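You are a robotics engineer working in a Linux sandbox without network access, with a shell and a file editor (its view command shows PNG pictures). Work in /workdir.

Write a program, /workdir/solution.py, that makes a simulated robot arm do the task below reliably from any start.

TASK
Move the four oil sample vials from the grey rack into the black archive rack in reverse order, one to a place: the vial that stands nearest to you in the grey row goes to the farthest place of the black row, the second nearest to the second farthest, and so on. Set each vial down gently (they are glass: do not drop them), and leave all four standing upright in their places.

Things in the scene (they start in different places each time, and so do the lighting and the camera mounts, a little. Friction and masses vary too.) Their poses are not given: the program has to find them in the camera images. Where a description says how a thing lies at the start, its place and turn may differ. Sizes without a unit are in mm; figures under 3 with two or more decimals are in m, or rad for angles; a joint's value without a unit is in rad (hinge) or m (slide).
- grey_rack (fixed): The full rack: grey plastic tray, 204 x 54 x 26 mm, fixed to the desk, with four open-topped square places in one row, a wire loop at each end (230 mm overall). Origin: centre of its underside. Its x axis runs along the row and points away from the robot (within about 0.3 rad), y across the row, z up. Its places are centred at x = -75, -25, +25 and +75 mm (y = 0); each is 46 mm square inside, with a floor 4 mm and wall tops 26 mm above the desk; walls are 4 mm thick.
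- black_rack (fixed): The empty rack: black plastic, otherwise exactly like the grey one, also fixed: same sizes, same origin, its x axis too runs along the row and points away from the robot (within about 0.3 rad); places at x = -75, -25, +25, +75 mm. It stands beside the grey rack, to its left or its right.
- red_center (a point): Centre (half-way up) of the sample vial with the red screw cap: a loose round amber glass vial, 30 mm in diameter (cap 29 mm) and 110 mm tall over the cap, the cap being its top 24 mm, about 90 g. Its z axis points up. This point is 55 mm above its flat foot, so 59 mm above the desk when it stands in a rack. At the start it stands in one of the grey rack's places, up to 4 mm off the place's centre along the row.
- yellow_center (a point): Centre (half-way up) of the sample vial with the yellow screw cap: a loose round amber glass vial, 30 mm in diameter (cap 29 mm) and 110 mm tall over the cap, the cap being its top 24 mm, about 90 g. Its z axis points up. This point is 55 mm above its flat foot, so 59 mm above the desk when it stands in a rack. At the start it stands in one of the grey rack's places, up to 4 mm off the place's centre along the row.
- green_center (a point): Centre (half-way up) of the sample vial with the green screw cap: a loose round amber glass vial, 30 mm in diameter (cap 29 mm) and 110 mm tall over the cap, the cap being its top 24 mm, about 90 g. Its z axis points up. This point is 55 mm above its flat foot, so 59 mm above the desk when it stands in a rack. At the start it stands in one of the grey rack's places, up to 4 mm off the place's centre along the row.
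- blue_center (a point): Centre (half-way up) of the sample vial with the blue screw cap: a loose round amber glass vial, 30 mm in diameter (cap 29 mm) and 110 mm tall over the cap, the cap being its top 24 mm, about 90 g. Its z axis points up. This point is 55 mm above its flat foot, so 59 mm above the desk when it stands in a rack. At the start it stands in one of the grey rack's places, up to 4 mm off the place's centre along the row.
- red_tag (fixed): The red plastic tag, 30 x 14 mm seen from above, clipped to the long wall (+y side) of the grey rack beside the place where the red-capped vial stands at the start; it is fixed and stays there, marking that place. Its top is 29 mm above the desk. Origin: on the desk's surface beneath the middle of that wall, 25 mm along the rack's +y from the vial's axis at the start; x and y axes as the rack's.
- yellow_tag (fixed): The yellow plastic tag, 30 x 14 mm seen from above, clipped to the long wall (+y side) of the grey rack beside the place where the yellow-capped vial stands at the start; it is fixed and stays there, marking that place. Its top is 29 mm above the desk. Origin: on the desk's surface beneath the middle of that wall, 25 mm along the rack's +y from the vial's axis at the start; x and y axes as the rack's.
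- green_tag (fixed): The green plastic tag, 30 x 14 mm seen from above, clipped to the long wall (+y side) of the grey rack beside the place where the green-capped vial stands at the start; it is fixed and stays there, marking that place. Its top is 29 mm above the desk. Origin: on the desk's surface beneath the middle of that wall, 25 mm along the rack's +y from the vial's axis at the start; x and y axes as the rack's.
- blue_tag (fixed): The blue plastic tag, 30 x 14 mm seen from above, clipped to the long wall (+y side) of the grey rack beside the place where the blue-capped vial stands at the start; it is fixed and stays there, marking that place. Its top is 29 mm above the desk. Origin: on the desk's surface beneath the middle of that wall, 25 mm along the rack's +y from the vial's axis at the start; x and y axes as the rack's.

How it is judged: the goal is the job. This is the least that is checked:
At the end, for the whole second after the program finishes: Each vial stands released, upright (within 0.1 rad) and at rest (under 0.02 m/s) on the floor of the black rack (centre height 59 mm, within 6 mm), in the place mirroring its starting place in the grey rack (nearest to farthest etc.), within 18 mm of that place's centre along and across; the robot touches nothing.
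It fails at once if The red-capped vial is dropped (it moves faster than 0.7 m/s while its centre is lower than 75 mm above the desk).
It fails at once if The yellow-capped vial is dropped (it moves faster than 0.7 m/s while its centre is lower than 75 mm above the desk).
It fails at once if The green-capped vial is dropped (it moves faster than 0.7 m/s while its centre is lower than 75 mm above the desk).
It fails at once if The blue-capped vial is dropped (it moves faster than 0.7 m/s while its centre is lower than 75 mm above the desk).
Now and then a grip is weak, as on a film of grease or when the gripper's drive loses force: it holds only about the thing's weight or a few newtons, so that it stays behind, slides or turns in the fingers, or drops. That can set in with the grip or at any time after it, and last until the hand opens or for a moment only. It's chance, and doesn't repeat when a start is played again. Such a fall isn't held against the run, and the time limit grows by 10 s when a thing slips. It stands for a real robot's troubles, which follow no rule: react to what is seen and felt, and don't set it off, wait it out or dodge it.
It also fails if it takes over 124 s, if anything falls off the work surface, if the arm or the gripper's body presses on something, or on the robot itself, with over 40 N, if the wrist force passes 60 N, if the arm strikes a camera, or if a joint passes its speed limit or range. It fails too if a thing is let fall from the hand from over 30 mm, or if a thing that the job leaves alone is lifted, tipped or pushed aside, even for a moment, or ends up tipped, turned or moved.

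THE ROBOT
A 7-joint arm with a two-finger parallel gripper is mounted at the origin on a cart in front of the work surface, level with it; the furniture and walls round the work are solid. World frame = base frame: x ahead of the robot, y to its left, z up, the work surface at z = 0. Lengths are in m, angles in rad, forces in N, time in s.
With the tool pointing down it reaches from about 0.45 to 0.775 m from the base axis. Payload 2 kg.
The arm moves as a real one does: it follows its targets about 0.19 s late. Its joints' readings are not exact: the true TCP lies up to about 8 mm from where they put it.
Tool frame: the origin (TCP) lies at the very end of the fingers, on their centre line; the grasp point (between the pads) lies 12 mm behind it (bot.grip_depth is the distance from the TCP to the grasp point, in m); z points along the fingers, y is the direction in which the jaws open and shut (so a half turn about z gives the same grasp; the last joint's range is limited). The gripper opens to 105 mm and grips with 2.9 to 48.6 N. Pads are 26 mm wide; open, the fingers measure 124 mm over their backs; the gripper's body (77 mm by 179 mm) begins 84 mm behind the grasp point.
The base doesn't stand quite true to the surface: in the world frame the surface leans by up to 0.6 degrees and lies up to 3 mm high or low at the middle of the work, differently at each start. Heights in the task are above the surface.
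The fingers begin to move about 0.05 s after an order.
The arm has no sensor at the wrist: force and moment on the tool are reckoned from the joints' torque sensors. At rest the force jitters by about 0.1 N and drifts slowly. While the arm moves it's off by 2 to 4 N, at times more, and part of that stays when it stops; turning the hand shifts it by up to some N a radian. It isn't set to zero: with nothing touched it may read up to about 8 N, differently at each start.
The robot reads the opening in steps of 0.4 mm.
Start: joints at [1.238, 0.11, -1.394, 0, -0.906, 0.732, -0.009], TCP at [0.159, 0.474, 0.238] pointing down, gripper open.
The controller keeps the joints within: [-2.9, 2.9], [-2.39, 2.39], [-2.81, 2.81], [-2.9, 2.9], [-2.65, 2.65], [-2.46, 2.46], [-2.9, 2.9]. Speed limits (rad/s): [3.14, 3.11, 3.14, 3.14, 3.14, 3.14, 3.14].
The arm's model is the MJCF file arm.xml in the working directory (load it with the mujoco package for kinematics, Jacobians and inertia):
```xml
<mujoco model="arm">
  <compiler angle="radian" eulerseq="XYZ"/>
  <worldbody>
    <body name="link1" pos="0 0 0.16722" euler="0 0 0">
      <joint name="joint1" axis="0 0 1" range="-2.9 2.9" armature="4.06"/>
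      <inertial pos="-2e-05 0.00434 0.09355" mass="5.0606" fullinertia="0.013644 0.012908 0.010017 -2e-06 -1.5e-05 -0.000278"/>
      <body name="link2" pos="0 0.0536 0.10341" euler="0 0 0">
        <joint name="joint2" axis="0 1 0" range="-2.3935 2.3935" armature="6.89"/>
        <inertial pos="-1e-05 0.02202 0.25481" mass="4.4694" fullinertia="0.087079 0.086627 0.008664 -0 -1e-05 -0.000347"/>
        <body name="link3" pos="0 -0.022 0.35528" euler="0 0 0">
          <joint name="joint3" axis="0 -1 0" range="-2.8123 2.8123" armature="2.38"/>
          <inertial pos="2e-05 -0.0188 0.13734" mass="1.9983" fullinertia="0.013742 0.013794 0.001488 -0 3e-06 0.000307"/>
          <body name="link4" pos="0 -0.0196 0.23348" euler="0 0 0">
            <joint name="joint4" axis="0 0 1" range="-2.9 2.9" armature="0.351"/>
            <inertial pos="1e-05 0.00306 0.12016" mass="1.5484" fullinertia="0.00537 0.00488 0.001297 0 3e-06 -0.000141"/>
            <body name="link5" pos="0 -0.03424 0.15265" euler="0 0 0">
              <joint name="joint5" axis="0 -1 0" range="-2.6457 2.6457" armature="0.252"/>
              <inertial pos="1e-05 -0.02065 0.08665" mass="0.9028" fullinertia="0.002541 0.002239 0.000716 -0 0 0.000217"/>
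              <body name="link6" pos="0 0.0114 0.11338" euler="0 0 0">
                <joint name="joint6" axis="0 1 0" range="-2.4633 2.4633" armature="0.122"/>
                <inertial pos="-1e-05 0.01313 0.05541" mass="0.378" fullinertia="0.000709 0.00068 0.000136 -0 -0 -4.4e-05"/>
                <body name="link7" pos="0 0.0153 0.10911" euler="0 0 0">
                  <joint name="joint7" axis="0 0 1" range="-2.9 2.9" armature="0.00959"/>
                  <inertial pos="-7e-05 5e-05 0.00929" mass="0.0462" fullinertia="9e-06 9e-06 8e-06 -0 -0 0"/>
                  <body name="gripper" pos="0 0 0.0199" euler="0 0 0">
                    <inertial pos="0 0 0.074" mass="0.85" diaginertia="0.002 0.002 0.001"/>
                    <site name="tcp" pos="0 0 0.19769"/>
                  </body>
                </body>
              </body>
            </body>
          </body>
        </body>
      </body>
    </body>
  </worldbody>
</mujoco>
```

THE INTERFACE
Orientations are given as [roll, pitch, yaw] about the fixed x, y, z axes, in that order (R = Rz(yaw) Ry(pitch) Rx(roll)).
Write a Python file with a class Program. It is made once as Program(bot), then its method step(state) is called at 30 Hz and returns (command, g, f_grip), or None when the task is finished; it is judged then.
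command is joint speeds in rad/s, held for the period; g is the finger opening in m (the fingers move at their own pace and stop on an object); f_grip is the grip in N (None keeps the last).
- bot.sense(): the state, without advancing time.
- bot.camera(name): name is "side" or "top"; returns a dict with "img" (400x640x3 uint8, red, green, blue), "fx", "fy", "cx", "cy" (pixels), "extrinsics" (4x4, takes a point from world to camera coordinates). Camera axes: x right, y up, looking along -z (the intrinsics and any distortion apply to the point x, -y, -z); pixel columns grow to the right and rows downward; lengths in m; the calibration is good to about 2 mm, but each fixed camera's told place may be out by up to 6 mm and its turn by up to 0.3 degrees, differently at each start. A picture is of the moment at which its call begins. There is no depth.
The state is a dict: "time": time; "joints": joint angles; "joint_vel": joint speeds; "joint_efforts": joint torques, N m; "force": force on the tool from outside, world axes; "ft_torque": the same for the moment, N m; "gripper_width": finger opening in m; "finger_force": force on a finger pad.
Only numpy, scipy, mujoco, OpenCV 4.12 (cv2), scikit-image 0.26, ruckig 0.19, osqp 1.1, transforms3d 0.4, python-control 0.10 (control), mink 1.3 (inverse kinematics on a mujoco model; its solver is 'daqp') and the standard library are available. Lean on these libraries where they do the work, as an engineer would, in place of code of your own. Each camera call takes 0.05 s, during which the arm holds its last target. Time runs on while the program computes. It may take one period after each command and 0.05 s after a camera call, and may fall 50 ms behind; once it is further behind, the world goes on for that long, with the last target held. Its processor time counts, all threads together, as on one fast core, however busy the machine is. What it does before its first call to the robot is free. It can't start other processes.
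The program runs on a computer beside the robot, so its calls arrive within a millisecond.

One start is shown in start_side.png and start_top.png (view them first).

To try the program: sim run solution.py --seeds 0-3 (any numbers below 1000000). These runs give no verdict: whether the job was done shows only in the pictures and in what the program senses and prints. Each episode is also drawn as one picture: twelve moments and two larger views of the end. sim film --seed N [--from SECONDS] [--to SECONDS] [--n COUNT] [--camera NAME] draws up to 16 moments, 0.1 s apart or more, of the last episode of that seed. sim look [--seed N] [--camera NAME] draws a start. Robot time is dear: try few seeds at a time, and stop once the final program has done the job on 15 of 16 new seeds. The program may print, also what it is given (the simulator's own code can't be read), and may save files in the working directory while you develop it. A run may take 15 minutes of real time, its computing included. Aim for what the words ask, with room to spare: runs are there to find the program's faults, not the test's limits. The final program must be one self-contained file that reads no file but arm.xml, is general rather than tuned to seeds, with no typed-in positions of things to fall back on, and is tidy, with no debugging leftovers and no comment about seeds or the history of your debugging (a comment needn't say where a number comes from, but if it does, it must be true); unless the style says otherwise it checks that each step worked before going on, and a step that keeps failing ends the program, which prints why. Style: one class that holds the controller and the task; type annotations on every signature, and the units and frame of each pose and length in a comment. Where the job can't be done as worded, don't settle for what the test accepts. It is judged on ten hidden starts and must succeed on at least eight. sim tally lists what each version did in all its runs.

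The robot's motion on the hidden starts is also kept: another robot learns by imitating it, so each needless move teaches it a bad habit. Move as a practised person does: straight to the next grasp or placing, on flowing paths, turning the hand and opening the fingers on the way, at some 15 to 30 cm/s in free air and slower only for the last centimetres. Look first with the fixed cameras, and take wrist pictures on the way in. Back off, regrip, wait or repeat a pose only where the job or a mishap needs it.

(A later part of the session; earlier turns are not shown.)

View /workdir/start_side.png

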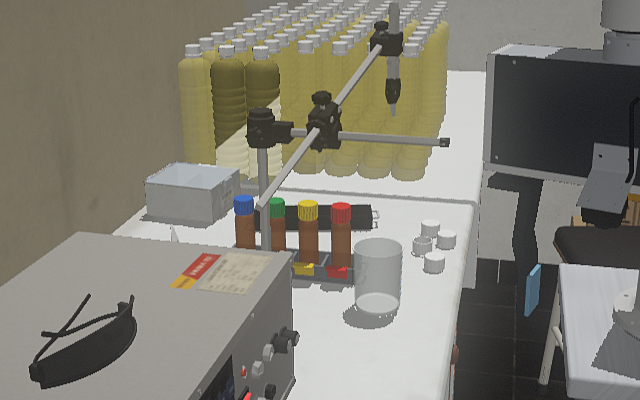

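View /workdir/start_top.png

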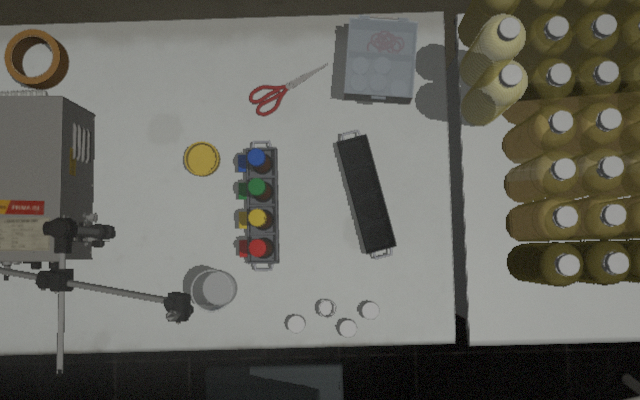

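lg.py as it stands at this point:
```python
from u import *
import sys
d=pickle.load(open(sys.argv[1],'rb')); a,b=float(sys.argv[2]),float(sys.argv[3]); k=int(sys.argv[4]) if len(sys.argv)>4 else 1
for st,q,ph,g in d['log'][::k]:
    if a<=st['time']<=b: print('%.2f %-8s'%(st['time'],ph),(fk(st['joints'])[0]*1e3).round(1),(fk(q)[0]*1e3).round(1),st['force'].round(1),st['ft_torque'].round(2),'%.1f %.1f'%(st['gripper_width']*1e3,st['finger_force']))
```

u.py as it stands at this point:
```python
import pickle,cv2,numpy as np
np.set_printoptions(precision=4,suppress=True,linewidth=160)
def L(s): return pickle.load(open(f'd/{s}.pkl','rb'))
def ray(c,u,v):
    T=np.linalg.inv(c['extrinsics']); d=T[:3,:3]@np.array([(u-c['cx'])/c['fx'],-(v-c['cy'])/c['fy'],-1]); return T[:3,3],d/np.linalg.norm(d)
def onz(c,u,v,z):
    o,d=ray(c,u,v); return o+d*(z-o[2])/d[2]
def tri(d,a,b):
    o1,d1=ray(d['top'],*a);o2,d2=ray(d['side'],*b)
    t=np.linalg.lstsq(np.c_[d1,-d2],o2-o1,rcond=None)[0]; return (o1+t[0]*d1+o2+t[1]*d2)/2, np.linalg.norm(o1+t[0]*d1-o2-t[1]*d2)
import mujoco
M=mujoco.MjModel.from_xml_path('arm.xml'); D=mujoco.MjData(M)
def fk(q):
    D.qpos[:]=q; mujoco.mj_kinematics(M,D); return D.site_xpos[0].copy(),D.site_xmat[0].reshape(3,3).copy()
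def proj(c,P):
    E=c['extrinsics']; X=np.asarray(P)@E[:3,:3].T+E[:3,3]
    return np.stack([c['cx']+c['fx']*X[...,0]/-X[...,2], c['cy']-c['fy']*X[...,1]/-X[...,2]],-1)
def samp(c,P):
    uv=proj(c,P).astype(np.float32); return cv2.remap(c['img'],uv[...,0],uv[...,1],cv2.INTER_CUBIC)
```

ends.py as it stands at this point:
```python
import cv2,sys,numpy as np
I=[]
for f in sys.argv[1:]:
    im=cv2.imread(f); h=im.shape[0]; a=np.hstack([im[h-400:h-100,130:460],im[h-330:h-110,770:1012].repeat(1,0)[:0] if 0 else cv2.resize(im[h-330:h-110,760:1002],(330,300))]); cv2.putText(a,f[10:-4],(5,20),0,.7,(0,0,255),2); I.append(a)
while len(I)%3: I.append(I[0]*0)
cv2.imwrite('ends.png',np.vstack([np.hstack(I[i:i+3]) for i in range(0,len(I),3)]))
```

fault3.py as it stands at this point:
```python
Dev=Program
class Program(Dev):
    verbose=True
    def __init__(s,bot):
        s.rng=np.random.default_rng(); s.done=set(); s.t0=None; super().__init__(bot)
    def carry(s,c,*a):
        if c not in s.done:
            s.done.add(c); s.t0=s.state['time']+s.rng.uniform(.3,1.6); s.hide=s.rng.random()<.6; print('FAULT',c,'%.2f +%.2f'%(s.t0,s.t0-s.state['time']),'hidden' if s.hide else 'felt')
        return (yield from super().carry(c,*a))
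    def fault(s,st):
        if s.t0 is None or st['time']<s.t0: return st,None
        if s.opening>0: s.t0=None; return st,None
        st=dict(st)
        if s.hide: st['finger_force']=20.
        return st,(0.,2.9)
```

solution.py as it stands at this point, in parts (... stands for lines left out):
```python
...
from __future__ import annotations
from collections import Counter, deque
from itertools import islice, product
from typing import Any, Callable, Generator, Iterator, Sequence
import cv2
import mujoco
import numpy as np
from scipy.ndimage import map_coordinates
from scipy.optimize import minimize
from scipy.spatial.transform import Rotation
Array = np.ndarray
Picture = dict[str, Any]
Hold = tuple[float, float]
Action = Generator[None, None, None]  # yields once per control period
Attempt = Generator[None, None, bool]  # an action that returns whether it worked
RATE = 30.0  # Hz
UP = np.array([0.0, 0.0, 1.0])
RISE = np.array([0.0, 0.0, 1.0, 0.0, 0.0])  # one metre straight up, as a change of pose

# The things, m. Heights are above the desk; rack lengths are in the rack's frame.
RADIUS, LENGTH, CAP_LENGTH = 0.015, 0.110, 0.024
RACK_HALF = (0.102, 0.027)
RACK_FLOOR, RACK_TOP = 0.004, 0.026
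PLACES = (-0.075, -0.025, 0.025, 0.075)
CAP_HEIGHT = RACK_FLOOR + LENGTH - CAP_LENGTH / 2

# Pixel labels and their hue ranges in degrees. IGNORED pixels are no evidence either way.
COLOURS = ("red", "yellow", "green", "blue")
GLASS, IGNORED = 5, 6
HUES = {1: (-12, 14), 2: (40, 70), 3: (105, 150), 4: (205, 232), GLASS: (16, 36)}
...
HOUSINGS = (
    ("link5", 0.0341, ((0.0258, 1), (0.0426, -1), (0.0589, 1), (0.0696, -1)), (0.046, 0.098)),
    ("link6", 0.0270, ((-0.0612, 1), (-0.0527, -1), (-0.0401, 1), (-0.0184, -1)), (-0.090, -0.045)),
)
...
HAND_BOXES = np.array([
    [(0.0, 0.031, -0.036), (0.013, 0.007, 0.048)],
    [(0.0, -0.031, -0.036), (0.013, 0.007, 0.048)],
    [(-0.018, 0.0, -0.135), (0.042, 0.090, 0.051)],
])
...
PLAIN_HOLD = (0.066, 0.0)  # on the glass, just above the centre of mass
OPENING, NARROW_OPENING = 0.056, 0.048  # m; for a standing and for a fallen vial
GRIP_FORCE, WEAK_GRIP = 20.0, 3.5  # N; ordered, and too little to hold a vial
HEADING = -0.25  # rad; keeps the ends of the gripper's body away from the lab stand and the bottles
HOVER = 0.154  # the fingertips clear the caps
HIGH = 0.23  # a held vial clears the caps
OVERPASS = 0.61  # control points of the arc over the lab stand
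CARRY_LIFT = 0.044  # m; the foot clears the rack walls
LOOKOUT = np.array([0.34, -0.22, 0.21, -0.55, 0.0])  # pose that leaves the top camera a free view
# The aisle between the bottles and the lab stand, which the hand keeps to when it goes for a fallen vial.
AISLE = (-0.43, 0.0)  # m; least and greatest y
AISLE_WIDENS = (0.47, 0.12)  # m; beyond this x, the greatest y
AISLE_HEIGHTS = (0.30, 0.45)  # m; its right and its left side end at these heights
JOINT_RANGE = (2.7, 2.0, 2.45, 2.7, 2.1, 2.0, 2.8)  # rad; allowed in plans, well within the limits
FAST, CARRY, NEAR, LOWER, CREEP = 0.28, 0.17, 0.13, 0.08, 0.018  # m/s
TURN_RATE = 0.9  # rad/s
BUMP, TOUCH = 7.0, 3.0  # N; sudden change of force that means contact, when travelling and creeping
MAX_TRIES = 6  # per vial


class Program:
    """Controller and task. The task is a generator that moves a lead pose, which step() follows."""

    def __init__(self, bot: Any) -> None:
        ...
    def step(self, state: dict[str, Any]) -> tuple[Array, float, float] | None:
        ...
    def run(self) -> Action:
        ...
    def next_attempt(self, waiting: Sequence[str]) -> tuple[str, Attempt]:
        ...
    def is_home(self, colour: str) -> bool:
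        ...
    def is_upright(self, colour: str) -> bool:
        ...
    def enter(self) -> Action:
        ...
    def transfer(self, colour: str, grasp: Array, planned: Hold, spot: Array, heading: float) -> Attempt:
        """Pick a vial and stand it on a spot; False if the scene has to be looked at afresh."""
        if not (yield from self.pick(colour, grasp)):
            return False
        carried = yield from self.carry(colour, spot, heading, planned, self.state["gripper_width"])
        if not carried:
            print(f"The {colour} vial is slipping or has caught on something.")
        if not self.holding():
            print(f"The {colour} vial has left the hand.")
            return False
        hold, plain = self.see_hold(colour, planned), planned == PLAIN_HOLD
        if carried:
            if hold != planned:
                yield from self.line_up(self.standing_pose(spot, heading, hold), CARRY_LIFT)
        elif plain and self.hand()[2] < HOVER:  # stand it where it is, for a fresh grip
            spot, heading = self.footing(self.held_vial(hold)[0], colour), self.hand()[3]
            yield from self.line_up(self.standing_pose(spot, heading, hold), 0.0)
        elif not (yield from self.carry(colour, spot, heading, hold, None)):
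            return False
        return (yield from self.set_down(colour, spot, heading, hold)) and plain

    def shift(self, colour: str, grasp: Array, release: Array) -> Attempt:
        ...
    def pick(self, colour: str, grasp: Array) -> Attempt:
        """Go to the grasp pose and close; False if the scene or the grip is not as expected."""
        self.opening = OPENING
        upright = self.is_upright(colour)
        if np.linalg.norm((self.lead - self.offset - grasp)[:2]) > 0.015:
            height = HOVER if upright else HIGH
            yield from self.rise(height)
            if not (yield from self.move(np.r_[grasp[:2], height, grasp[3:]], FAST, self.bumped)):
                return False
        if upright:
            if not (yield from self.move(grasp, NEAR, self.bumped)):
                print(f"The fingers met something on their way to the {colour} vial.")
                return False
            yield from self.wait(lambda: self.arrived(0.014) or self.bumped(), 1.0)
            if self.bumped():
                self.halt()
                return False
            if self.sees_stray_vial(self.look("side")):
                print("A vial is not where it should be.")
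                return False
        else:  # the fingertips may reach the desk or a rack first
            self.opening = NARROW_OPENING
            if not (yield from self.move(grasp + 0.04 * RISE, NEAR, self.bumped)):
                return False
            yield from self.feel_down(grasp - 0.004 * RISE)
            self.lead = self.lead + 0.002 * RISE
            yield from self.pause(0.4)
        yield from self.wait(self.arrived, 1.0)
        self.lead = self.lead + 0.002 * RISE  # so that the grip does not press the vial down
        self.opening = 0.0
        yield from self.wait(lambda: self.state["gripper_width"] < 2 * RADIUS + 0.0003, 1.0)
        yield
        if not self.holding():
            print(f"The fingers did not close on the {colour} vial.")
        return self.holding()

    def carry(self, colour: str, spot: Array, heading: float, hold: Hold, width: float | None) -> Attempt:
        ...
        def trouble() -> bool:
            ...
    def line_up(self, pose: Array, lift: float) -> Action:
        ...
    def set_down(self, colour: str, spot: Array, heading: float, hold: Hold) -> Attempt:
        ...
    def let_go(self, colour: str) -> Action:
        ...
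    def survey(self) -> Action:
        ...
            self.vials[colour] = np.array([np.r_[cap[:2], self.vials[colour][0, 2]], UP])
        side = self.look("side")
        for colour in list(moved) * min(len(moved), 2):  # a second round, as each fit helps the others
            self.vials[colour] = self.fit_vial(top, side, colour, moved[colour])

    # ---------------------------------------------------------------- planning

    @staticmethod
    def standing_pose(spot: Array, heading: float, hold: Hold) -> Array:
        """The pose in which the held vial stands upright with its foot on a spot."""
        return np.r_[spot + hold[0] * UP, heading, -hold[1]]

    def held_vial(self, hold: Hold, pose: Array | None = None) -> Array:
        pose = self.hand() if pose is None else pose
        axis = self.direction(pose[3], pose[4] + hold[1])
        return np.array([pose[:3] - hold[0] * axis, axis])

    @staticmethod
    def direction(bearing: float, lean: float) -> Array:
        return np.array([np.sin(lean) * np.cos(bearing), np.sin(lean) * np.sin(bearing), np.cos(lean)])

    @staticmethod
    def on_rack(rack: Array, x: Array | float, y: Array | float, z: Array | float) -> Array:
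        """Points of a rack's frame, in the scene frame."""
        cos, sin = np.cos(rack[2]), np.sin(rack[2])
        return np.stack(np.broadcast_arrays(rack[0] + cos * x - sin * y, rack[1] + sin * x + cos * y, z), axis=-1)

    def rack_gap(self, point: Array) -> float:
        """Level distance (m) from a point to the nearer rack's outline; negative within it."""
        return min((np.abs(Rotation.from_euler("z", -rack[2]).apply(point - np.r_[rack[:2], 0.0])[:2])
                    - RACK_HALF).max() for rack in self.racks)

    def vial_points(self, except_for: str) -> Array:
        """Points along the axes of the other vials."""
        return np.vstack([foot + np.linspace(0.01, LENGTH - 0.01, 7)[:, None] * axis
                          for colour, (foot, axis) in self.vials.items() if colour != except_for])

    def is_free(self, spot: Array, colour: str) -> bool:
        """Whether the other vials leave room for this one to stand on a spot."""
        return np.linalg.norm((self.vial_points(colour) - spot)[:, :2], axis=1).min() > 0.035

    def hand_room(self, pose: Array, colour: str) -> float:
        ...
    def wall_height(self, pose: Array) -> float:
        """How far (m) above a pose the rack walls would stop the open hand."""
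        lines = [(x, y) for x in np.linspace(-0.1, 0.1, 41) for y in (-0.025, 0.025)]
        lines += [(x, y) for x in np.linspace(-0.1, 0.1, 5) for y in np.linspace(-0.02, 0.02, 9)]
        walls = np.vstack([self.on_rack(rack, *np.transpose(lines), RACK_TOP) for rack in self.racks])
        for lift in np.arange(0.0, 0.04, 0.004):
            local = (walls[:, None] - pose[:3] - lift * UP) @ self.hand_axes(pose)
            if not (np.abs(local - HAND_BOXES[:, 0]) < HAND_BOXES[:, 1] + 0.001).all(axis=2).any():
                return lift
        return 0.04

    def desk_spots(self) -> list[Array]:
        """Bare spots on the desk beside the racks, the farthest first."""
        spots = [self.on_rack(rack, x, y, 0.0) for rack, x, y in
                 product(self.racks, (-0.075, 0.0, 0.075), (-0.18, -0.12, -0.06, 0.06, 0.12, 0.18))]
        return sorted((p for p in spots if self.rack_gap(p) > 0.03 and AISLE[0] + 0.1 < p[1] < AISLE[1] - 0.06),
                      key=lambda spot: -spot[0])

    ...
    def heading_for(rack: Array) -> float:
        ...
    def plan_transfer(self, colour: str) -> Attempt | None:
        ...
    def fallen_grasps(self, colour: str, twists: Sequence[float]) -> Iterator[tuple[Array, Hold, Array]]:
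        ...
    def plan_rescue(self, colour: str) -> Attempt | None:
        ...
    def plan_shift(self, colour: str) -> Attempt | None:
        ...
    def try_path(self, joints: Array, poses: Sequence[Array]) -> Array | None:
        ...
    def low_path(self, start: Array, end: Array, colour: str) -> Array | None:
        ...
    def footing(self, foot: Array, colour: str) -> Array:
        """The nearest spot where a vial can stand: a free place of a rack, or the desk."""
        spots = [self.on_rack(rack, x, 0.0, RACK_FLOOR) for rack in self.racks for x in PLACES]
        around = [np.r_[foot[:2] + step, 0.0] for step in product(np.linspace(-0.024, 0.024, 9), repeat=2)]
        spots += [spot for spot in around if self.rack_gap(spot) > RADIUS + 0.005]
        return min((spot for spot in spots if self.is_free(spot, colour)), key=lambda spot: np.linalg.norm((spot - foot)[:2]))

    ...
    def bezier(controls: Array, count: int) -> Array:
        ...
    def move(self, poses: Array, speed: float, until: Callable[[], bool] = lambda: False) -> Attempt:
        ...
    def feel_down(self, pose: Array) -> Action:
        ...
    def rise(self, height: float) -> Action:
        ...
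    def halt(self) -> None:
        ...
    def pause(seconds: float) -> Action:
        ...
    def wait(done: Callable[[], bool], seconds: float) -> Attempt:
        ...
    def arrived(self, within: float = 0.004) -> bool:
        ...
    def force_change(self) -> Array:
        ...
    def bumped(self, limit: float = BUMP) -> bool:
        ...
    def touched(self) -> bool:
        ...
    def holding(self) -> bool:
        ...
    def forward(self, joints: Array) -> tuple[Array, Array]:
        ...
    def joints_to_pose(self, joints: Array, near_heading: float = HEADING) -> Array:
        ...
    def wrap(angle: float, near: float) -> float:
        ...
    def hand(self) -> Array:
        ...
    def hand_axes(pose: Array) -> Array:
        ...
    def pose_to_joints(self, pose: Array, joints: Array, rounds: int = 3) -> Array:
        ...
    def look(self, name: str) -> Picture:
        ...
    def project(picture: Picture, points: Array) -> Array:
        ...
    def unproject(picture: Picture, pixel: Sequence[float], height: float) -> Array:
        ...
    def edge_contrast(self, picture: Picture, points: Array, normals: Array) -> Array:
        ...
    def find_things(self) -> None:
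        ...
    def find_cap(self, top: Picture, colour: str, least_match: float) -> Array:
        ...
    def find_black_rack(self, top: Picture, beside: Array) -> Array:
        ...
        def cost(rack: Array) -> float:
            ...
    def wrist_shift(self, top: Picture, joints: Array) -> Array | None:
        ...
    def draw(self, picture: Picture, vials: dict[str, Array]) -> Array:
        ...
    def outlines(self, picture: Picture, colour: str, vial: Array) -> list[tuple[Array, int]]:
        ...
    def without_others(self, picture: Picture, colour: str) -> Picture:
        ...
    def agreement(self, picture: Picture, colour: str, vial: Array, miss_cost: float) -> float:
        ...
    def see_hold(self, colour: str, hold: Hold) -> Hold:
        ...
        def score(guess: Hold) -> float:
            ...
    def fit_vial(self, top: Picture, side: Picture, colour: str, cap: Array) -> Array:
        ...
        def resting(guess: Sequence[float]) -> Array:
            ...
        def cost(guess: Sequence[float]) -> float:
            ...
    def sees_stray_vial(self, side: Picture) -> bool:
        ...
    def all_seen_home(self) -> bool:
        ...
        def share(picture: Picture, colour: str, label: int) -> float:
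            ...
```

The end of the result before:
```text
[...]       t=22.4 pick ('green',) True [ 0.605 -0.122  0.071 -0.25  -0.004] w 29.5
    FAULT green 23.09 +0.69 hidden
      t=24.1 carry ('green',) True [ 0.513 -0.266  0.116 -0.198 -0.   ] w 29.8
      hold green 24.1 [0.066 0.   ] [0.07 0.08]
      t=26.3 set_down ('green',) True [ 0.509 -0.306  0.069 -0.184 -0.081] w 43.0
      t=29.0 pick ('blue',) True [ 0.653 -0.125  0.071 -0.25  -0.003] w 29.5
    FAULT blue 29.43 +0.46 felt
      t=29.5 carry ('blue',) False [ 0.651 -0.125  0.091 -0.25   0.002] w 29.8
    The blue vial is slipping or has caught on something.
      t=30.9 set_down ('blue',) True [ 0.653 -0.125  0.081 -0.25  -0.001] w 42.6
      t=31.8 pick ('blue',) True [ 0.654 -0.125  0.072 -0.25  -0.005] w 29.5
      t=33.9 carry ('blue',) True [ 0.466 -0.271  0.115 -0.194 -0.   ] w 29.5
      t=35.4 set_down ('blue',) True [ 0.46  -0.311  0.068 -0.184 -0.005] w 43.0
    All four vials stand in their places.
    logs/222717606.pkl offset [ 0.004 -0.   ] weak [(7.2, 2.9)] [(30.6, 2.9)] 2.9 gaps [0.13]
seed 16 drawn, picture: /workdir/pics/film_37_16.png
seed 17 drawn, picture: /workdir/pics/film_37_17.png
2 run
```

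```bash
cd /workdir; python lg.py logs/222725627.pkl 6.6 13.2 3; python lg.py logs/222725627.pkl 18.5 19.5; python -c "
from u import *
d=pickle.load(open('logs/222725627.pkl','rb')); r=[]
for n,st,c in d['pics'][3:]:
  if n=='side' and st['time']<21:
    u,v=proj(c,fk(st['joints'])[0]).astype(int); r.append(cv2.resize(c['img'][v-60:v+70,u-45:u+45],None,fx=4,fy=4,interpolation=cv2.INTER_CUBIC)); cv2.putText(r[-1],'%.1f'%st['time'],(5,30),0,1,(255,0,0),2)
r+=[r[0]*0]*(-len(r)%5)
cv2.imwrite('z.png',np.vstack([np.hstack(r[i:i+5]) for i in range(0,len(r),5)])[:,:,::-1])"
```

View /workdir/z.png

```text
6.60 carry    [ 483.5 -234.5  101.2] [ 490.2 -202.7  102.5] [-4.1  2.4 -0.6] [0.59 0.81 0.63] 29.5 20.0
6.70 carry    [ 488.8 -221.1  105. ] [ 497.7 -187.5  102.5] [-1.7  1.3 -0.5] [0.3  0.39 0.32] 29.5 20.0
6.85 carry    [ 494.8 -199.4  104.7] [ 490.4 -215.3  105.8] [-3.1  5.  -0.1] [0.8  0.67 0.55] 29.8 2.9
6.95 carry    [ 493.9 -201.4  104.7] [ 490.5 -211.5  105.8] [-2.8  3.3  2.2] [0.82 0.39 0.55] 29.5 2.9
7.05 carry    [ 491.  -207.   104.6] [ 490.7 -204.7  105.8] [-2.7  2.3 -0.3] [0.64 0.49 0.54] 29.5 2.9
7.15 carry    [ 489.7 -207.8  104.7] [ 490.8 -199.5  105.8] [-2.1  2.9 -0.6] [0.66 0.36 0.48] 29.5 2.9
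7.25 carry    [ 489.9 -207.1  106. ] [ 490.8 -198.1  105.8] [-2.4  1.8 -1. ] [0.42 0.51 0.44] 29.5 2.9
7.35 carry    [ 490.9 -204.   107.2] [ 490.8 -198.1  105.8] [-2.6  1.7 -1.2] [0.31 0.62 0.4 ] 29.5 2.9
7.45 carry    [ 491.7 -201.4  107.6] [ 490.8 -198.1  105.8] [-3.1  2.8 -0.6] [0.6  0.65 0.57] 29.5 2.9
7.55 set_down [ 491.8 -199.9  107.3] [ 490.8 -198.1  105.7] [-3.2  2.2 -0.5] [0.5  0.64 0.51] 29.5 2.9
7.65 set_down [ 491.4 -199.   106.8] [ 490.8 -198.1  104.3] [-3.   2.1 -0.2] [0.51 0.57 0.49] 29.5 2.9
7.75 set_down [ 491.5 -198.7  106.5] [ 490.8 -198.1   99.1] [-3.1  2.1 -0. ] [0.52 0.58 0.52] 29.5 2.9
7.85 set_down [ 491.4 -198.5  105.4] [ 490.8 -198.1   91.5] [-2.4  1.7  0.3] [0.45 0.41 0.4 ] 29.5 2.9
7.95 set_down [ 490.5 -198.   102. ] [ 490.8 -198.1   83.6] [-1.9  2.9  1.1] [0.74 0.2  0.46] 29.5 2.9
8.05 set_down [ 490.8 -198.1   94.8] [ 490.8 -198.1   75.8] [-2.7  3.   0.6] [0.77 0.44 0.59] 29.5 2.9
8.15 set_down [ 490.9 -198.1   86.4] [ 490.9 -198.1   86.4] [-3.6  4.   7. ] [0.91 0.66 0.62] 29.5 2.9
8.30 set_down [ 491.1 -198.2   81. ] [ 490.9 -198.1   86.9] [-3.   4.8  7.1] [1.18 0.41 0.63] 29.5 2.9
8.40 set_down [ 490.6 -198.    81.1] [ 490.9 -198.1   91.4] [-2.5  2.9  0.5] [0.76 0.43 0.61] 29.5 2.9
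8.50 set_down [ 489.  -197.3   82.8] [ 490.9 -198.1   97. ] [-3.3  3.6 -0.7] [0.83 0.66 0.7 ] 29.5 2.9
8.60 set_down [ 489.2 -197.4   87.5] [ 490.9 -198.1   98.5] [-4.   4.1 -0.7] [0.91 0.78 0.77] 29.5 2.9
8.70 set_down [ 491.4 -198.3   93.9] [ 490.9 -198.1   98.5] [-4.4  3.4 -0.2] [0.78 0.91 0.77] 29.5 2.9
8.80 set_down [ 491.8 -198.5   97.2] [ 490.9 -198.1   98.3] [-3.   3.7 -0.1] [0.84 0.57 0.67] 29.5 2.9
8.90 set_down [ 491.5 -198.4   98.1] [ 490.9 -198.1   95.7] [-2.7  3.5 -0.1] [0.82 0.49 0.62] 29.5 2.9
9.00 set_down [ 491.3 -198.3   98.2] [ 490.9 -198.1   89.2] [-2.6  3.5 -0.2] [0.82 0.48 0.62] 29.5 2.9
9.10 set_down [ 491.4 -198.3   98.1] [ 490.9 -198.1   81.3] [-3.2  3.8 -0.3] [0.85 0.55 0.64] 29.5 2.9
9.20 set_down [ 493.1 -199.    95.5] [ 490.8 -198.1   73.4] [-2.6  3.2  2.1] [0.91 0.31 0.62] 29.5 2.9
9.30 set_down [ 492.6 -198.8   86.6] [ 490.8 -198.1   66. ] [-1.8  3.4  2.5] [1.01 0.   0.55] 29.5 2.9
9.40 set_down [ 491.9 -198.5   77.2] [ 491.8 -198.4   80. ] [-2.7  3.8  7.8] [0.99 0.33 0.57] 29.8 2.9
9.55 set_down [ 491.9 -198.5   74.4] [ 491.8 -198.4   81.5] [-2.6  4.   5.2] [1.   0.43 0.63] 29.8 2.9
9.65 set_down [ 490.4 -197.9   74.9] [ 491.6 -198.4   89.2] [-3.7  3.3  0. ] [0.8  0.64 0.67] 29.8 2.9
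9.75 set_down [ 489.4 -197.5   78.1] [ 491.1 -198.2   96.9] [-3.5  3.4 -0.8] [0.78 0.63 0.62] 29.8 2.9
9.85 set_down [ 491.1 -198.2   86.3] [ 490.8 -198.1   98.5] [-3.2  2.8  0. ] [0.7  0.6  0.62] 29.8 2.9
9.95 set_down [ 492.1 -198.6   94. ] [ 490.8 -198.1   98.5] [-2.8  2.9  0.6] [0.7  0.49 0.57] 29.8 2.9
10.05 set_down [ 492.  -198.6   97.4] [ 490.8 -198.1   98.3] [-2.8  3.   0. ] [0.73 0.53 0.61] 29.8 2.9
10.15 set_down [ 491.4 -198.3   98.2] [ 490.8 -198.1   95.7] [-2.5  3.4 -0.3] [0.79 0.46 0.6 ] 29.8 2.9
10.25 set_down [ 490.9 -198.1   98.2] [ 490.8 -198.1   89.2] [-2.5  3.2 -0.7] [0.7  0.51 0.58] 29.8 2.9
10.35 set_down [ 491.6 -198.4   98.2] [ 490.8 -198.1   81.3] [-3.1  3.6 -0.5] [0.8  0.61 0.65] 29.8 2.9
10.45 set_down [ 493.1 -199.    95.4] [ 490.8 -198.1   73.4] [-2.6  4.2  1. ] [1.01 0.43 0.71] 29.8 2.9
10.55 set_down [ 492.5 -198.8   86.5] [ 490.8 -198.1   66. ] [-3.2  3.9 -0.6] [0.86 0.66 0.73] 29.8 2.9
10.65 set_down [ 491.4 -198.3   76.7] [ 490.8 -198.1   61.1] [-1.9  2.7  1.6] [0.82 0.09 0.47] 29.8 2.9
10.75 set_down [ 491.5 -198.3   70. ] [ 491.2 -198.2   73.9] [-1.6  4.3  7.5] [1.08 0.13 0.52] 29.8 2.9
10.90 set_down [ 491.5 -198.4   69.5] [ 491.2 -198.2   73.9] [-2.3  3.   3. ] [0.87 0.25 0.6 ] 30.2 0.0
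11.00 pick     [ 490.4 -197.9   69.8] [ 491.2 -198.2   73.8] [-3.   3.8  1.8] [0.97 0.43 0.67] 43.0 0.1
11.10 pick     [ 490.5 -197.9   71.2] [ 491.2 -198.2   71.6] [-2.8  3.4  0.6] [0.79 0.52 0.62] 54.0 0.1
11.20 pick     [ 491.2 -198.2   72.3] [ 491.  -198.1   64.2] [-2.3  3.7  0.4] [0.81 0.46 0.59] 55.7 0.1
11.30 pick     [ 492.6 -198.8   72.1] [ 490.9 -198.1   56.7] [-1.9  4.1  1.1] [0.91 0.39 0.61] 56.1 0.2
11.40 pick     [ 492.6 -198.8   68.8] [ 490.8 -198.1   54.6] [-1.7  4.2  2. ] [0.95 0.26 0.57] 56.1 0.3
11.55 pick     [ 491.4 -198.3   59.8] [ 490.8 -198.1   54.5] [-2.7  3.7  2.8] [0.98 0.31 0.61] 56.1 0.3
11.65 pick     [ 491.1 -198.2   57. ] [ 490.8 -198.1   54.6] [-2.7  3.9  1.8] [0.93 0.42 0.61] 56.1 0.2
11.75 pick     [ 491.7 -198.4   56.1] [ 490.8 -198.1   55.5] [-2.8  3.7  1.8] [0.89 0.45 0.63] 47.9 0.2
11.85 pick     [ 492.3 -198.7   55.9] [ 490.8 -198.1   56.4] [-3.   3.3  1.7] [0.56 0.53 0.56] 31.6 1.5
11.95 pick     [ 492.4 -198.7   56. ] [ 490.8 -198.1   56.5] [-2.7  3.2  1.5] [0.72 0.51 0.62] 30.5 18.9
12.05 pick     [ 492.  -198.6   55.9] [ 490.8 -198.1   56.5] [-2.8  3.2  3.2] [0.75 0.44 0.64] 30.5 18.9
12.15 pick     [ 491.9 -198.5   55.9] [ 490.8 -198.1   56.5] [-2.5  3.3  3.8] [0.75 0.41 0.67] 30.5 18.9
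12.25 pick     [ 491.8 -198.5   55.9] [ 490.8 -198.1   56.5] [-2.2  3.4  5.3] [0.79 0.32 0.7 ] 30.5 19.0
12.35 pick     [ 491.8 -198.5   55.9] [ 490.8 -198.1   56.5] [-2.2  3.4  6.5] [0.78 0.31 0.72] 30.5 19.0
12.45 pick     [ 491.1 -198.2   55.9] [ 490.8 -198.1   56.5] [-2.4  3.5  4.5] [0.84 0.28 0.67] 30.5 18.9
12.55 pick     [ 490.3 -197.8   55.9] [ 490.8 -198.1   56.5] [-2.5  3.8  2.7] [0.89 0.33 0.67] 30.5 18.9
12.65 carry    [ 490.2 -197.8   56. ] [ 490.8 -198.1   56.6] [-2.9  3.6  0.8] [0.88 0.46 0.66] 30.2 18.9
12.75 carry    [ 490.2 -197.8   56.1] [ 490.8 -198.1   58.9] [-2.7  3.4  0.2] [0.83 0.43 0.62] 30.2 18.9
12.85 carry    [ 490.2 -197.8   56.8] [ 490.8 -198.1   67.3] [-2.4  3.5 -0.4] [0.82 0.42 0.6 ] 30.2 18.9
12.95 carry    [ 489.5 -197.5   58.9] [ 490.8 -198.1   79.5] [-2.3  3.7 -0.7] [0.85 0.4  0.62] 30.2 18.9
13.05 carry    [ 488.9 -197.3   65.7] [ 491.1 -197.7   91.7] [-3.   3.5 -2.2] [0.7  0.69 0.62] 30.2 18.9
13.15 carry    [ 490.2 -197.8   77.8] [ 494.6 -193.4  100.1] [-2.3  2.5 -0.1] [0.62 0.4  0.48] 30.2 18.9
18.50 pick     [ 528.9 -252.9   76.2] [ 528.6 -253.4   58.8] [-3.3  4.2  1.9] [1.07 0.46 0.76] 56.1 0.0
18.53 pick     [ 528.8 -252.9   72.6] [ 528.6 -253.4   58.6] [-3.   3.3  2.5] [0.93 0.32 0.62] 56.1 0.0
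18.57 pick     [ 528.6 -252.9   69.4] [ 528.6 -253.4   58.5] [-3.   2.3  1.6] [0.66 0.42 0.51] 56.1 0.0
18.65 pick     [ 528.4 -253.    63.7] [ 528.6 -253.4   58.5] [-2.8  2.8  3.3] [0.91 0.17 0.57] 56.1 0.0
18.68 pick     [ 528.4 -253.1   62.4] [ 528.6 -253.4   58.5] [-3.5  3.1  3.4] [0.96 0.32 0.64] 56.1 0.0
18.72 pick     [ 528.6 -253.2   61.5] [ 528.6 -253.4   58.6] [-3.5  2.7  2.7] [0.81 0.4  0.59] 56.1 0.0
18.75 pick     [ 528.9 -253.4   60.9] [ 528.6 -253.4   58.8] [-3.5  2.7  2.5] [0.78 0.45 0.6 ] 55.4 0.0
18.78 pick     [ 529.3 -253.7   60.5] [ 528.6 -253.4   59.1] [-3.8  2.8  2.4] [0.8  0.53 0.63] 52.2 0.0
18.82 pick     [ 529.9 -253.9   60.3] [ 528.6 -253.4   59.5] [-3.9  2.9  2.6] [0.83 0.54 0.65] 47.9 0.0
18.85 pick     [ 530.3 -254.2   60. ] [ 528.6 -253.4   59.9] [-3.6  2.8  1.8] [0.77 0.55 0.63] 42.6 0.0
18.88 pick     [ 530.5 -254.3   59.8] [ 528.6 -253.4   60.2] [-3.4  2.9  1.4] [0.76 0.57 0.63] 37.3 0.0
18.92 pick     [ 530.2 -254.1   59.6] [ 528.6 -253.4   60.4] [-3.2  5.   2.5] [1.12 0.53 0.71] 31.6 0.4
18.95 pick     [ 530.  -254.1   59.5] [ 528.6 -253.4   60.5] [-3.7  3.7  4.5] [0.93 0.53 0.77] 29.5 20.0
18.98 carry    [ 530.1 -254.1   59.5] [ 528.6 -253.4   60.6] [-3.6  3.9  5.5] [0.97 0.56 0.76] 29.5 20.0
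19.02 carry    [ 530.1 -254.1   59.5] [ 528.6 -253.4   60.8] [-3.5  3.7  5.5] [0.9  0.54 0.76] 29.5 20.0
19.05 carry    [ 530.  -254.1   59.5] [ 528.6 -253.4   61.6] [-3.4  3.8  6.5] [0.9  0.52 0.76] 29.5 20.0
19.08 carry    [ 530.  -254.1   59.5] [ 528.6 -253.4   62.9] [-3.3  3.8  7.6] [0.9  0.48 0.77] 29.5 20.0
19.12 carry    [ 530.  -254.1   59.5] [ 528.6 -253.4   65. ] [-3.2  3.7  8.3] [0.87 0.47 0.78] 29.5 20.0
19.15 carry    [ 529.7 -253.9   59.3] [ 528.6 -253.4   67.9] [-3.1  4.   2.1] [0.98 0.52 0.76] 29.5 11.2
19.18 carry    [ 528.9 -253.5   59.2] [ 528.6 -253.4   71.3] [-3.3  3.9  1.4] [0.95 0.57 0.76] 29.5 3.6
19.22 carry    [ 528.1 -253.1   59.4] [ 528.1 -253.1   61. ] [-3.4  3.5  0.9] [0.87 0.55 0.69] 29.8 2.2
19.30 carry    [ 526.9 -252.5   62.1] [ 528.  -253.1   61. ] [-3.6  4.   0.4] [0.93 0.62 0.74] 29.5 20.0
19.33 carry    [ 526.7 -252.4   63.4] [ 527.9 -253.1   61. ] [-3.7  4.3  0.6] [0.96 0.65 0.75] 29.5 20.0
19.37 carry    [ 527.1 -252.6   64.1] [ 527.7 -253.2   61. ] [-3.4  4.5  0.6] [1.04 0.6  0.77] 29.5 20.0
19.40 carry    [ 527.7 -252.9   64.2] [ 527.5 -253.2   61. ] [-3.2  4.1  0.1] [0.95 0.62 0.75] 29.5 20.0
19.43 carry    [ 528.2 -253.2   64.3] [ 527.3 -253.2   61. ] [-3.1  4.8  0.2] [1.09 0.57 0.81] 29.5 20.0
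19.47 carry    [ 528.7 -253.4   64.4] [ 527.1 -253.2   61. ] [-3.3  4.5  0.9] [1.11 0.53 0.79] 29.5 20.0
19.50 carry    [ 529.1 -253.6   64.4] [ 526.9 -253.2   61. ] [-3.3  4.5  0.9] [1.07 0.57 0.81] 29.5 20.0
```

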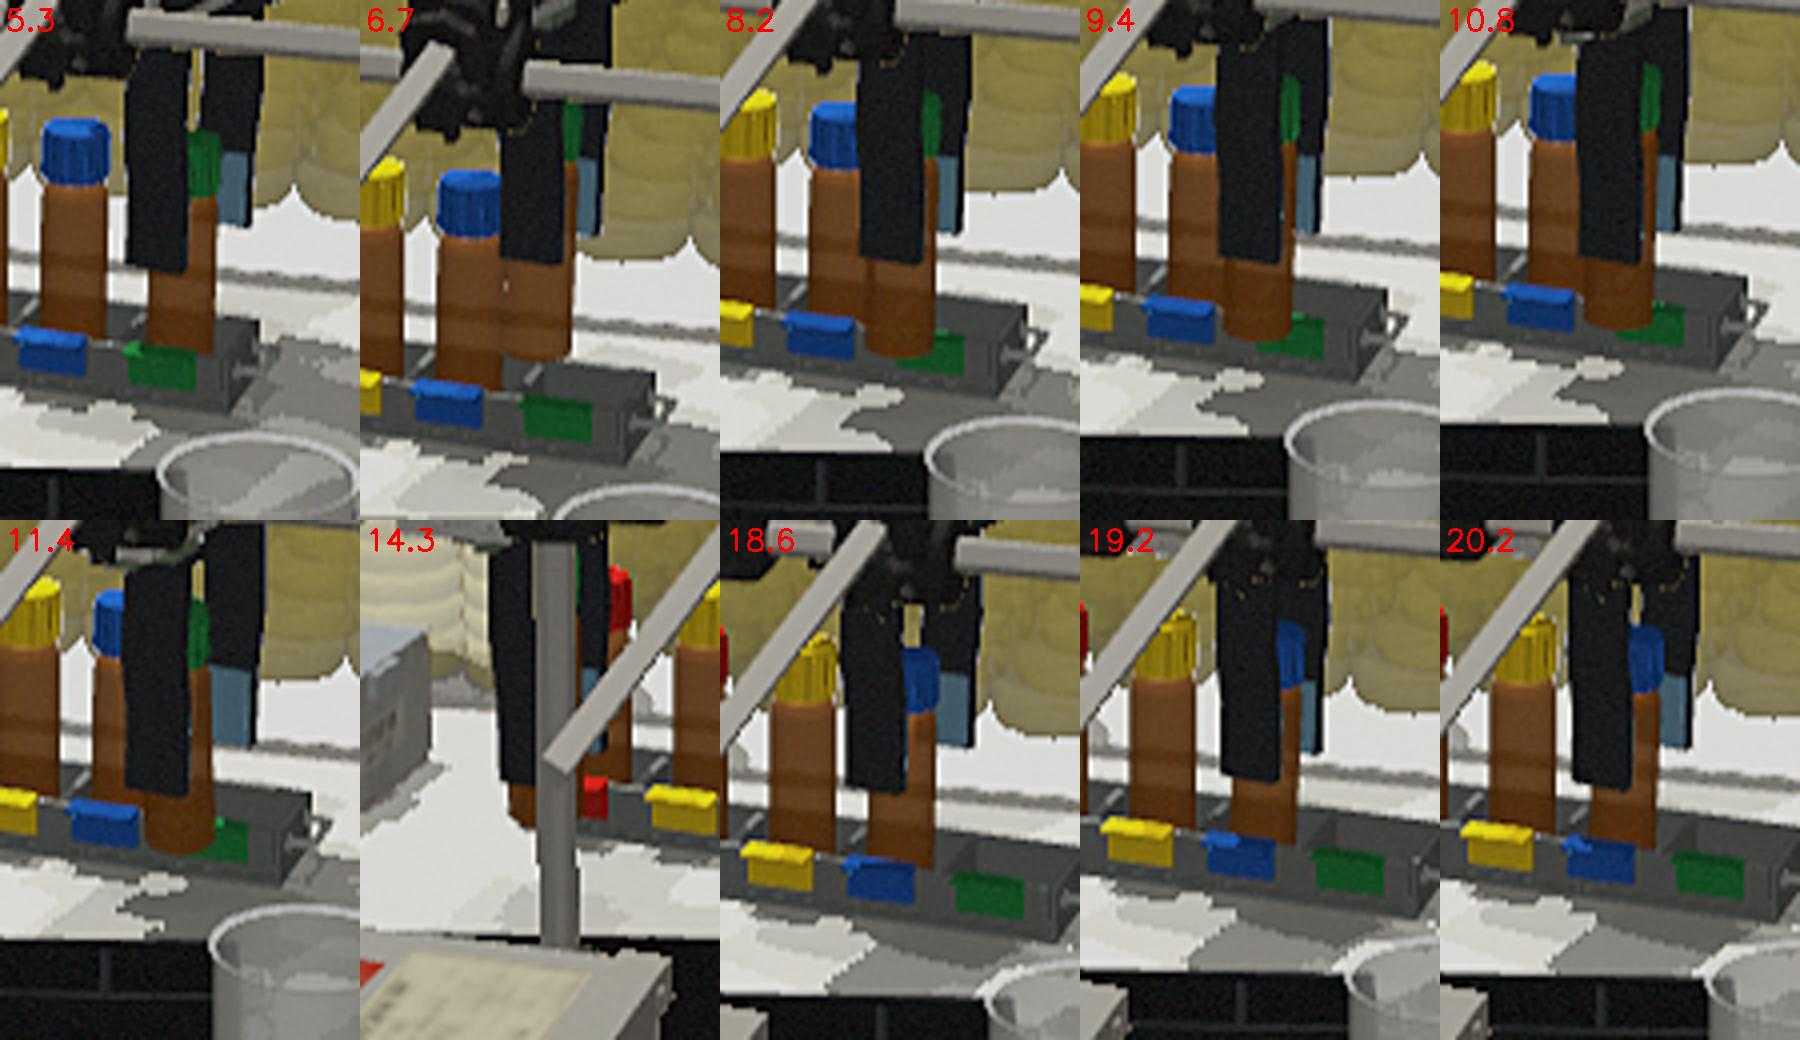

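```bash
cd /workdir; python - <<'E'
s=open('/workdir/solution.py').read()
def rep(a,b,new):
    global s
    i=s.index(a); j=s.index(b,i); s=s[:i]+new+s[j:]
def sub(a,b):
    global s
    assert a in s,a
    s=s.replace(a,b)
sub("RACK_FLOOR, RACK_TOP =","LOOP_END, TAG_EDGE = 0.115, 0.043  # x of the wire loops' ends; y of the outer edge of the grey rack's tags\nRACK_FLOOR, RACK_TOP =")
rep("    def rack_gap","    def vial_points",'''    def rack_gap(self, point: Array) -> float:
        """Level distance (m) from a point to the nearer rack, with its loops and tags; negative within it."""
        gaps = []
        for rack, left in zip(self.racks, (TAG_EDGE, RACK_HALF[1])):
            x, y, _ = self.on_rack(np.array([0.0, 0.0, -rack[2]]), *(point - rack)[:2], 0.0)
            gaps.append(max(abs(x) - LOOP_END, y - left, -y - RACK_HALF[1]))
        return min(gaps)

''')
sub('''        walls = np.vstack([self.on_rack(rack, *np.transpose(lines), RACK_TOP) for rack in self.racks])
''','''        tags = self.on_rack(self.racks[0], np.linspace(-0.09, 0.09, 37), TAG_EDGE - 0.004, RACK_TOP)
        walls = np.vstack([tags] + [self.on_rack(rack, *np.transpose(lines), RACK_TOP) for rack in self.racks])
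''')
sub("(-0.18, -0.12, -0.06, 0.06, 0.12, 0.18)","(-0.18, -0.12, -0.06, 0.075, 0.12, 0.18)")
sub("np.linspace(-0.024, 0.024, 9)","np.linspace(-0.03, 0.03, 11)")
rep("    def halt","    @staticmethod\n    def pause",'''    def halt(self, coast: bool = False) -> None:
        """Drop the rest of the path and hold the arm where it is, or where it can coast to a stop.

        A rising hand always coasts upwards, since coming back would press down what it holds.
        """
        joints = np.array(self.state["joints"])
        here = self.joints_to_pose(joints, self.lead[3])
        stop = self.joints_to_pose(joints + COAST_TIME * np.array(self.state["joint_vel"]), self.lead[3])
        self.lead = stop if coast else here + max(stop[2] - here[2], 0.0) * RISE
        self.trail.extend([self.lead] * len(self.smoothing))

''')
sub("TURN_RATE = 0.9  # rad/s","TURN_RATE = 0.9  # rad/s\nCOAST_TIME = 0.13  # s; the arm's stopping distance over its speed")
sub('''            print(f"The {colour} vial is slipping or has caught on something.")
''','''            print(f"The {colour} vial is slipping or has caught on something.")
            if self.holding() and self.state["finger_force"] < WEAK_GRIP:
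                self.halt(coast=True)
                yield from self.pause(0.2)
''')
sub('''self.state["gripper_width"] < 2 * RADIUS + 0.0003, 1.0)''','''self.state["gripper_width"] < 2 * RADIUS
                             or self.state["finger_force"] > 0.9 * GRIP_FORCE, 1.0)''')
open('/workdir/solution.py','w').write(s)
E
cat > fault4.py <<'E'
Dev=Program
class Program(Dev):
    def __init__(s,bot):
        s.rng=np.random.default_rng(); s.done=set(); s.t0=None; super().__init__(bot)
    def carry(s,c,*a):
        if c not in s.done:
            s.done.add(c); s.t0=s.state['time']+s.rng.uniform(.5,1.5); s.hide=s.rng.random()<.6; s.z0=None; print('FAULT',c,'%.2f +%.2f'%(s.t0,s.t0-s.state['time']),'hidden' if s.hide else 'felt')
        return (yield from super().carry(c,*a))
    def fault(s,st):
        if s.t0 is None or st['time']<s.t0: return st,None
        if s.opening>0: s.t0=None; return st,None
        st=dict(st); t=st['time']-s.t0
        if t>.05: st['finger_force']=20. if s.hide else 2.
        st['gripper_width']=.0295 if t<.3 else .0285
        return st,(.0301,20.)
E
cat solution.py tail.py fault4.py > devf.py; sim run devf.py --seeds 18-20; python ends.py $(ls -t pics/film* | head -3)
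```

View /workdir/ends.png

```text
seed 18: ran (39.47 s)
  peaks (forces smoothed over 0.04 s; joint_speed as a share of its limit): {'wrist_N': 16.78, 'joint_speed': 0.29}
  printed:
    FAULT yellow 6.89 +1.05 felt
      t=7.0 carry ('yellow',) False [ 0.549 -0.174  0.115 -0.23   0.   ] w 29.5
    The yellow vial is slipping or has caught on something.
    FAULT red 16.48 +0.81 felt
      t=16.5 carry ('red',) False [ 0.566 -0.22   0.116 -0.24  -0.003] w 29.5
    The red vial is slipping or has caught on something.
      hold red 17.8 [0.066 0.   ] [0.11 0.04]
    FAULT blue 24.93 +1.31 felt
    FAULT green 30.24 +0.76 felt
      t=30.3 carry ('green',) False [ 0.629 -0.265  0.117 -0.249 -0.006] w 29.5
    The green vial is slipping or has caught on something.
      hold green 30.5 [0.066 0.   ] [0.078 0.   ]
      hold green 35.0 [0.066 0.   ] [ 0.07 -0.12]
    All four vials stand in their places.
    logs/222831911.pkl offset [-0.002 -0.001] weak [(7.0, 8.9)] [(32.9, 0.0)] 0.0 gaps [0.13]
seed 19: ran (39.63 s)
  peaks (forces smoothed over 0.04 s; joint_speed as a share of its limit): {'wrist_N': 14.84, 'joint_speed': 0.27}
  printed:
    FAULT blue 6.31 +0.51 hidden
      t=6.6 carry ('blue',) False [ 0.468 -0.203  0.114 -0.25  -0.003] w 28.5
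    The blue vial is slipping or has caught on something.
    FAULT yellow 16.48 +0.62 hidden
      t=16.8 carry ('yellow',) False [ 0.522 -0.197  0.114 -0.243  0.002] w 28.5
    The yellow vial is slipping or has caught on something.
      hold yellow 16.8 [0.066 0.   ] [0.078 0.   ]
      hold yellow 18.1 [0.078 0.   ] [ 0.106 -0.12 ]
    FAULT red 25.22 +1.23 felt
    FAULT green 31.28 +1.47 felt
      t=31.4 carry ('green',) False [ 0.495 -0.17   0.118 -0.238 -0.004] w 29.5
    The green vial is slipping or has caught on something.
    All four vials stand in their places.
    logs/222834420.pkl offset [-0.003 -0.003] weak [(6.4, 9.0)] [(34.1, 0.2)] 0.0 gaps [0.13]
seed 20: ran (47.52 s)
  peaks (forces smoothed over 0.04 s; joint_speed as a share of its limit): {'wrist_N': 13.47, 'joint_speed': 0.27}
  printed:
    FAULT green 7.18 +1.28 felt
      t=7.2 carry ('green',) False [ 0.53  -0.156  0.116 -0.11   0.001] w 29.5
    The green vial is slipping or has caught on something.
      hold green 7.4 [0.066 0.   ] [ 0.114 -0.08 ]
      hold green 11.2 [0.066 0.   ] [ 0.07 -0.12]
    FAULT red 16.91 +0.64 hidden
      t=17.2 carry ('red',) False [ 0.542 -0.21   0.116 -0.163 -0.003] w 28.5
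    The red vial is slipping or has caught on something.
      hold red 17.2 [0.066 0.   ] [0.09 0.  ]
    A vial is not where it should be.
      t=25.4 pick ('yellow',) False [ 0.582 -0.258  0.081 -0.236  0.   ] w 56.1
      t=27.8 survey () None [ 0.34  -0.22   0.21  -0.55  -0.001] w 56.1
    {'green': ([0.639, -0.058, 0.004], [0.0, 0.0, 1.0]), 'red': ([0.601, -0.072, 0.004], [0.0, 0.0, 1.0]), 'yellow': ([0.581, -0.258, 0.004], [0.0, 0.0, 1.0]), 'blue': ([0.637, -0.257, 0.004], [0.0, 0.0, 1.0])}
    FAULT yellow 31.17 +1.04 hidden
      t=31.5 carry ('yellow',) False [ 0.558 -0.142  0.115 -0.046 -0.002] w 28.5
    The yellow vial is slipping or has caught on something.
      hold yellow 31.5 [0.066 0.   ] [ 0.114 -0.04 ]
    FAULT blue 39.72 +0.65 felt
      t=39.3 carry ('blue',) False [ 0.637 -0.257  0.07  -0.236  0.002] w 29.5
    The blue vial is slipping or has caught on something.
    All four vials stand in their places.
    logs/222833640.pkl offset [0.001 0.008] weak [(7.3, 7.2)] [(40.9, 0.0)] 0.0 gaps [0.13, 0.13]
seed 18 drawn, picture: /workdir/pics/film_40_18.png
seed 19 drawn, picture: /workdir/pics/film_40_19.png
seed 20 drawn, picture: /workdir/pics/film_40_20.png
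3 run
```

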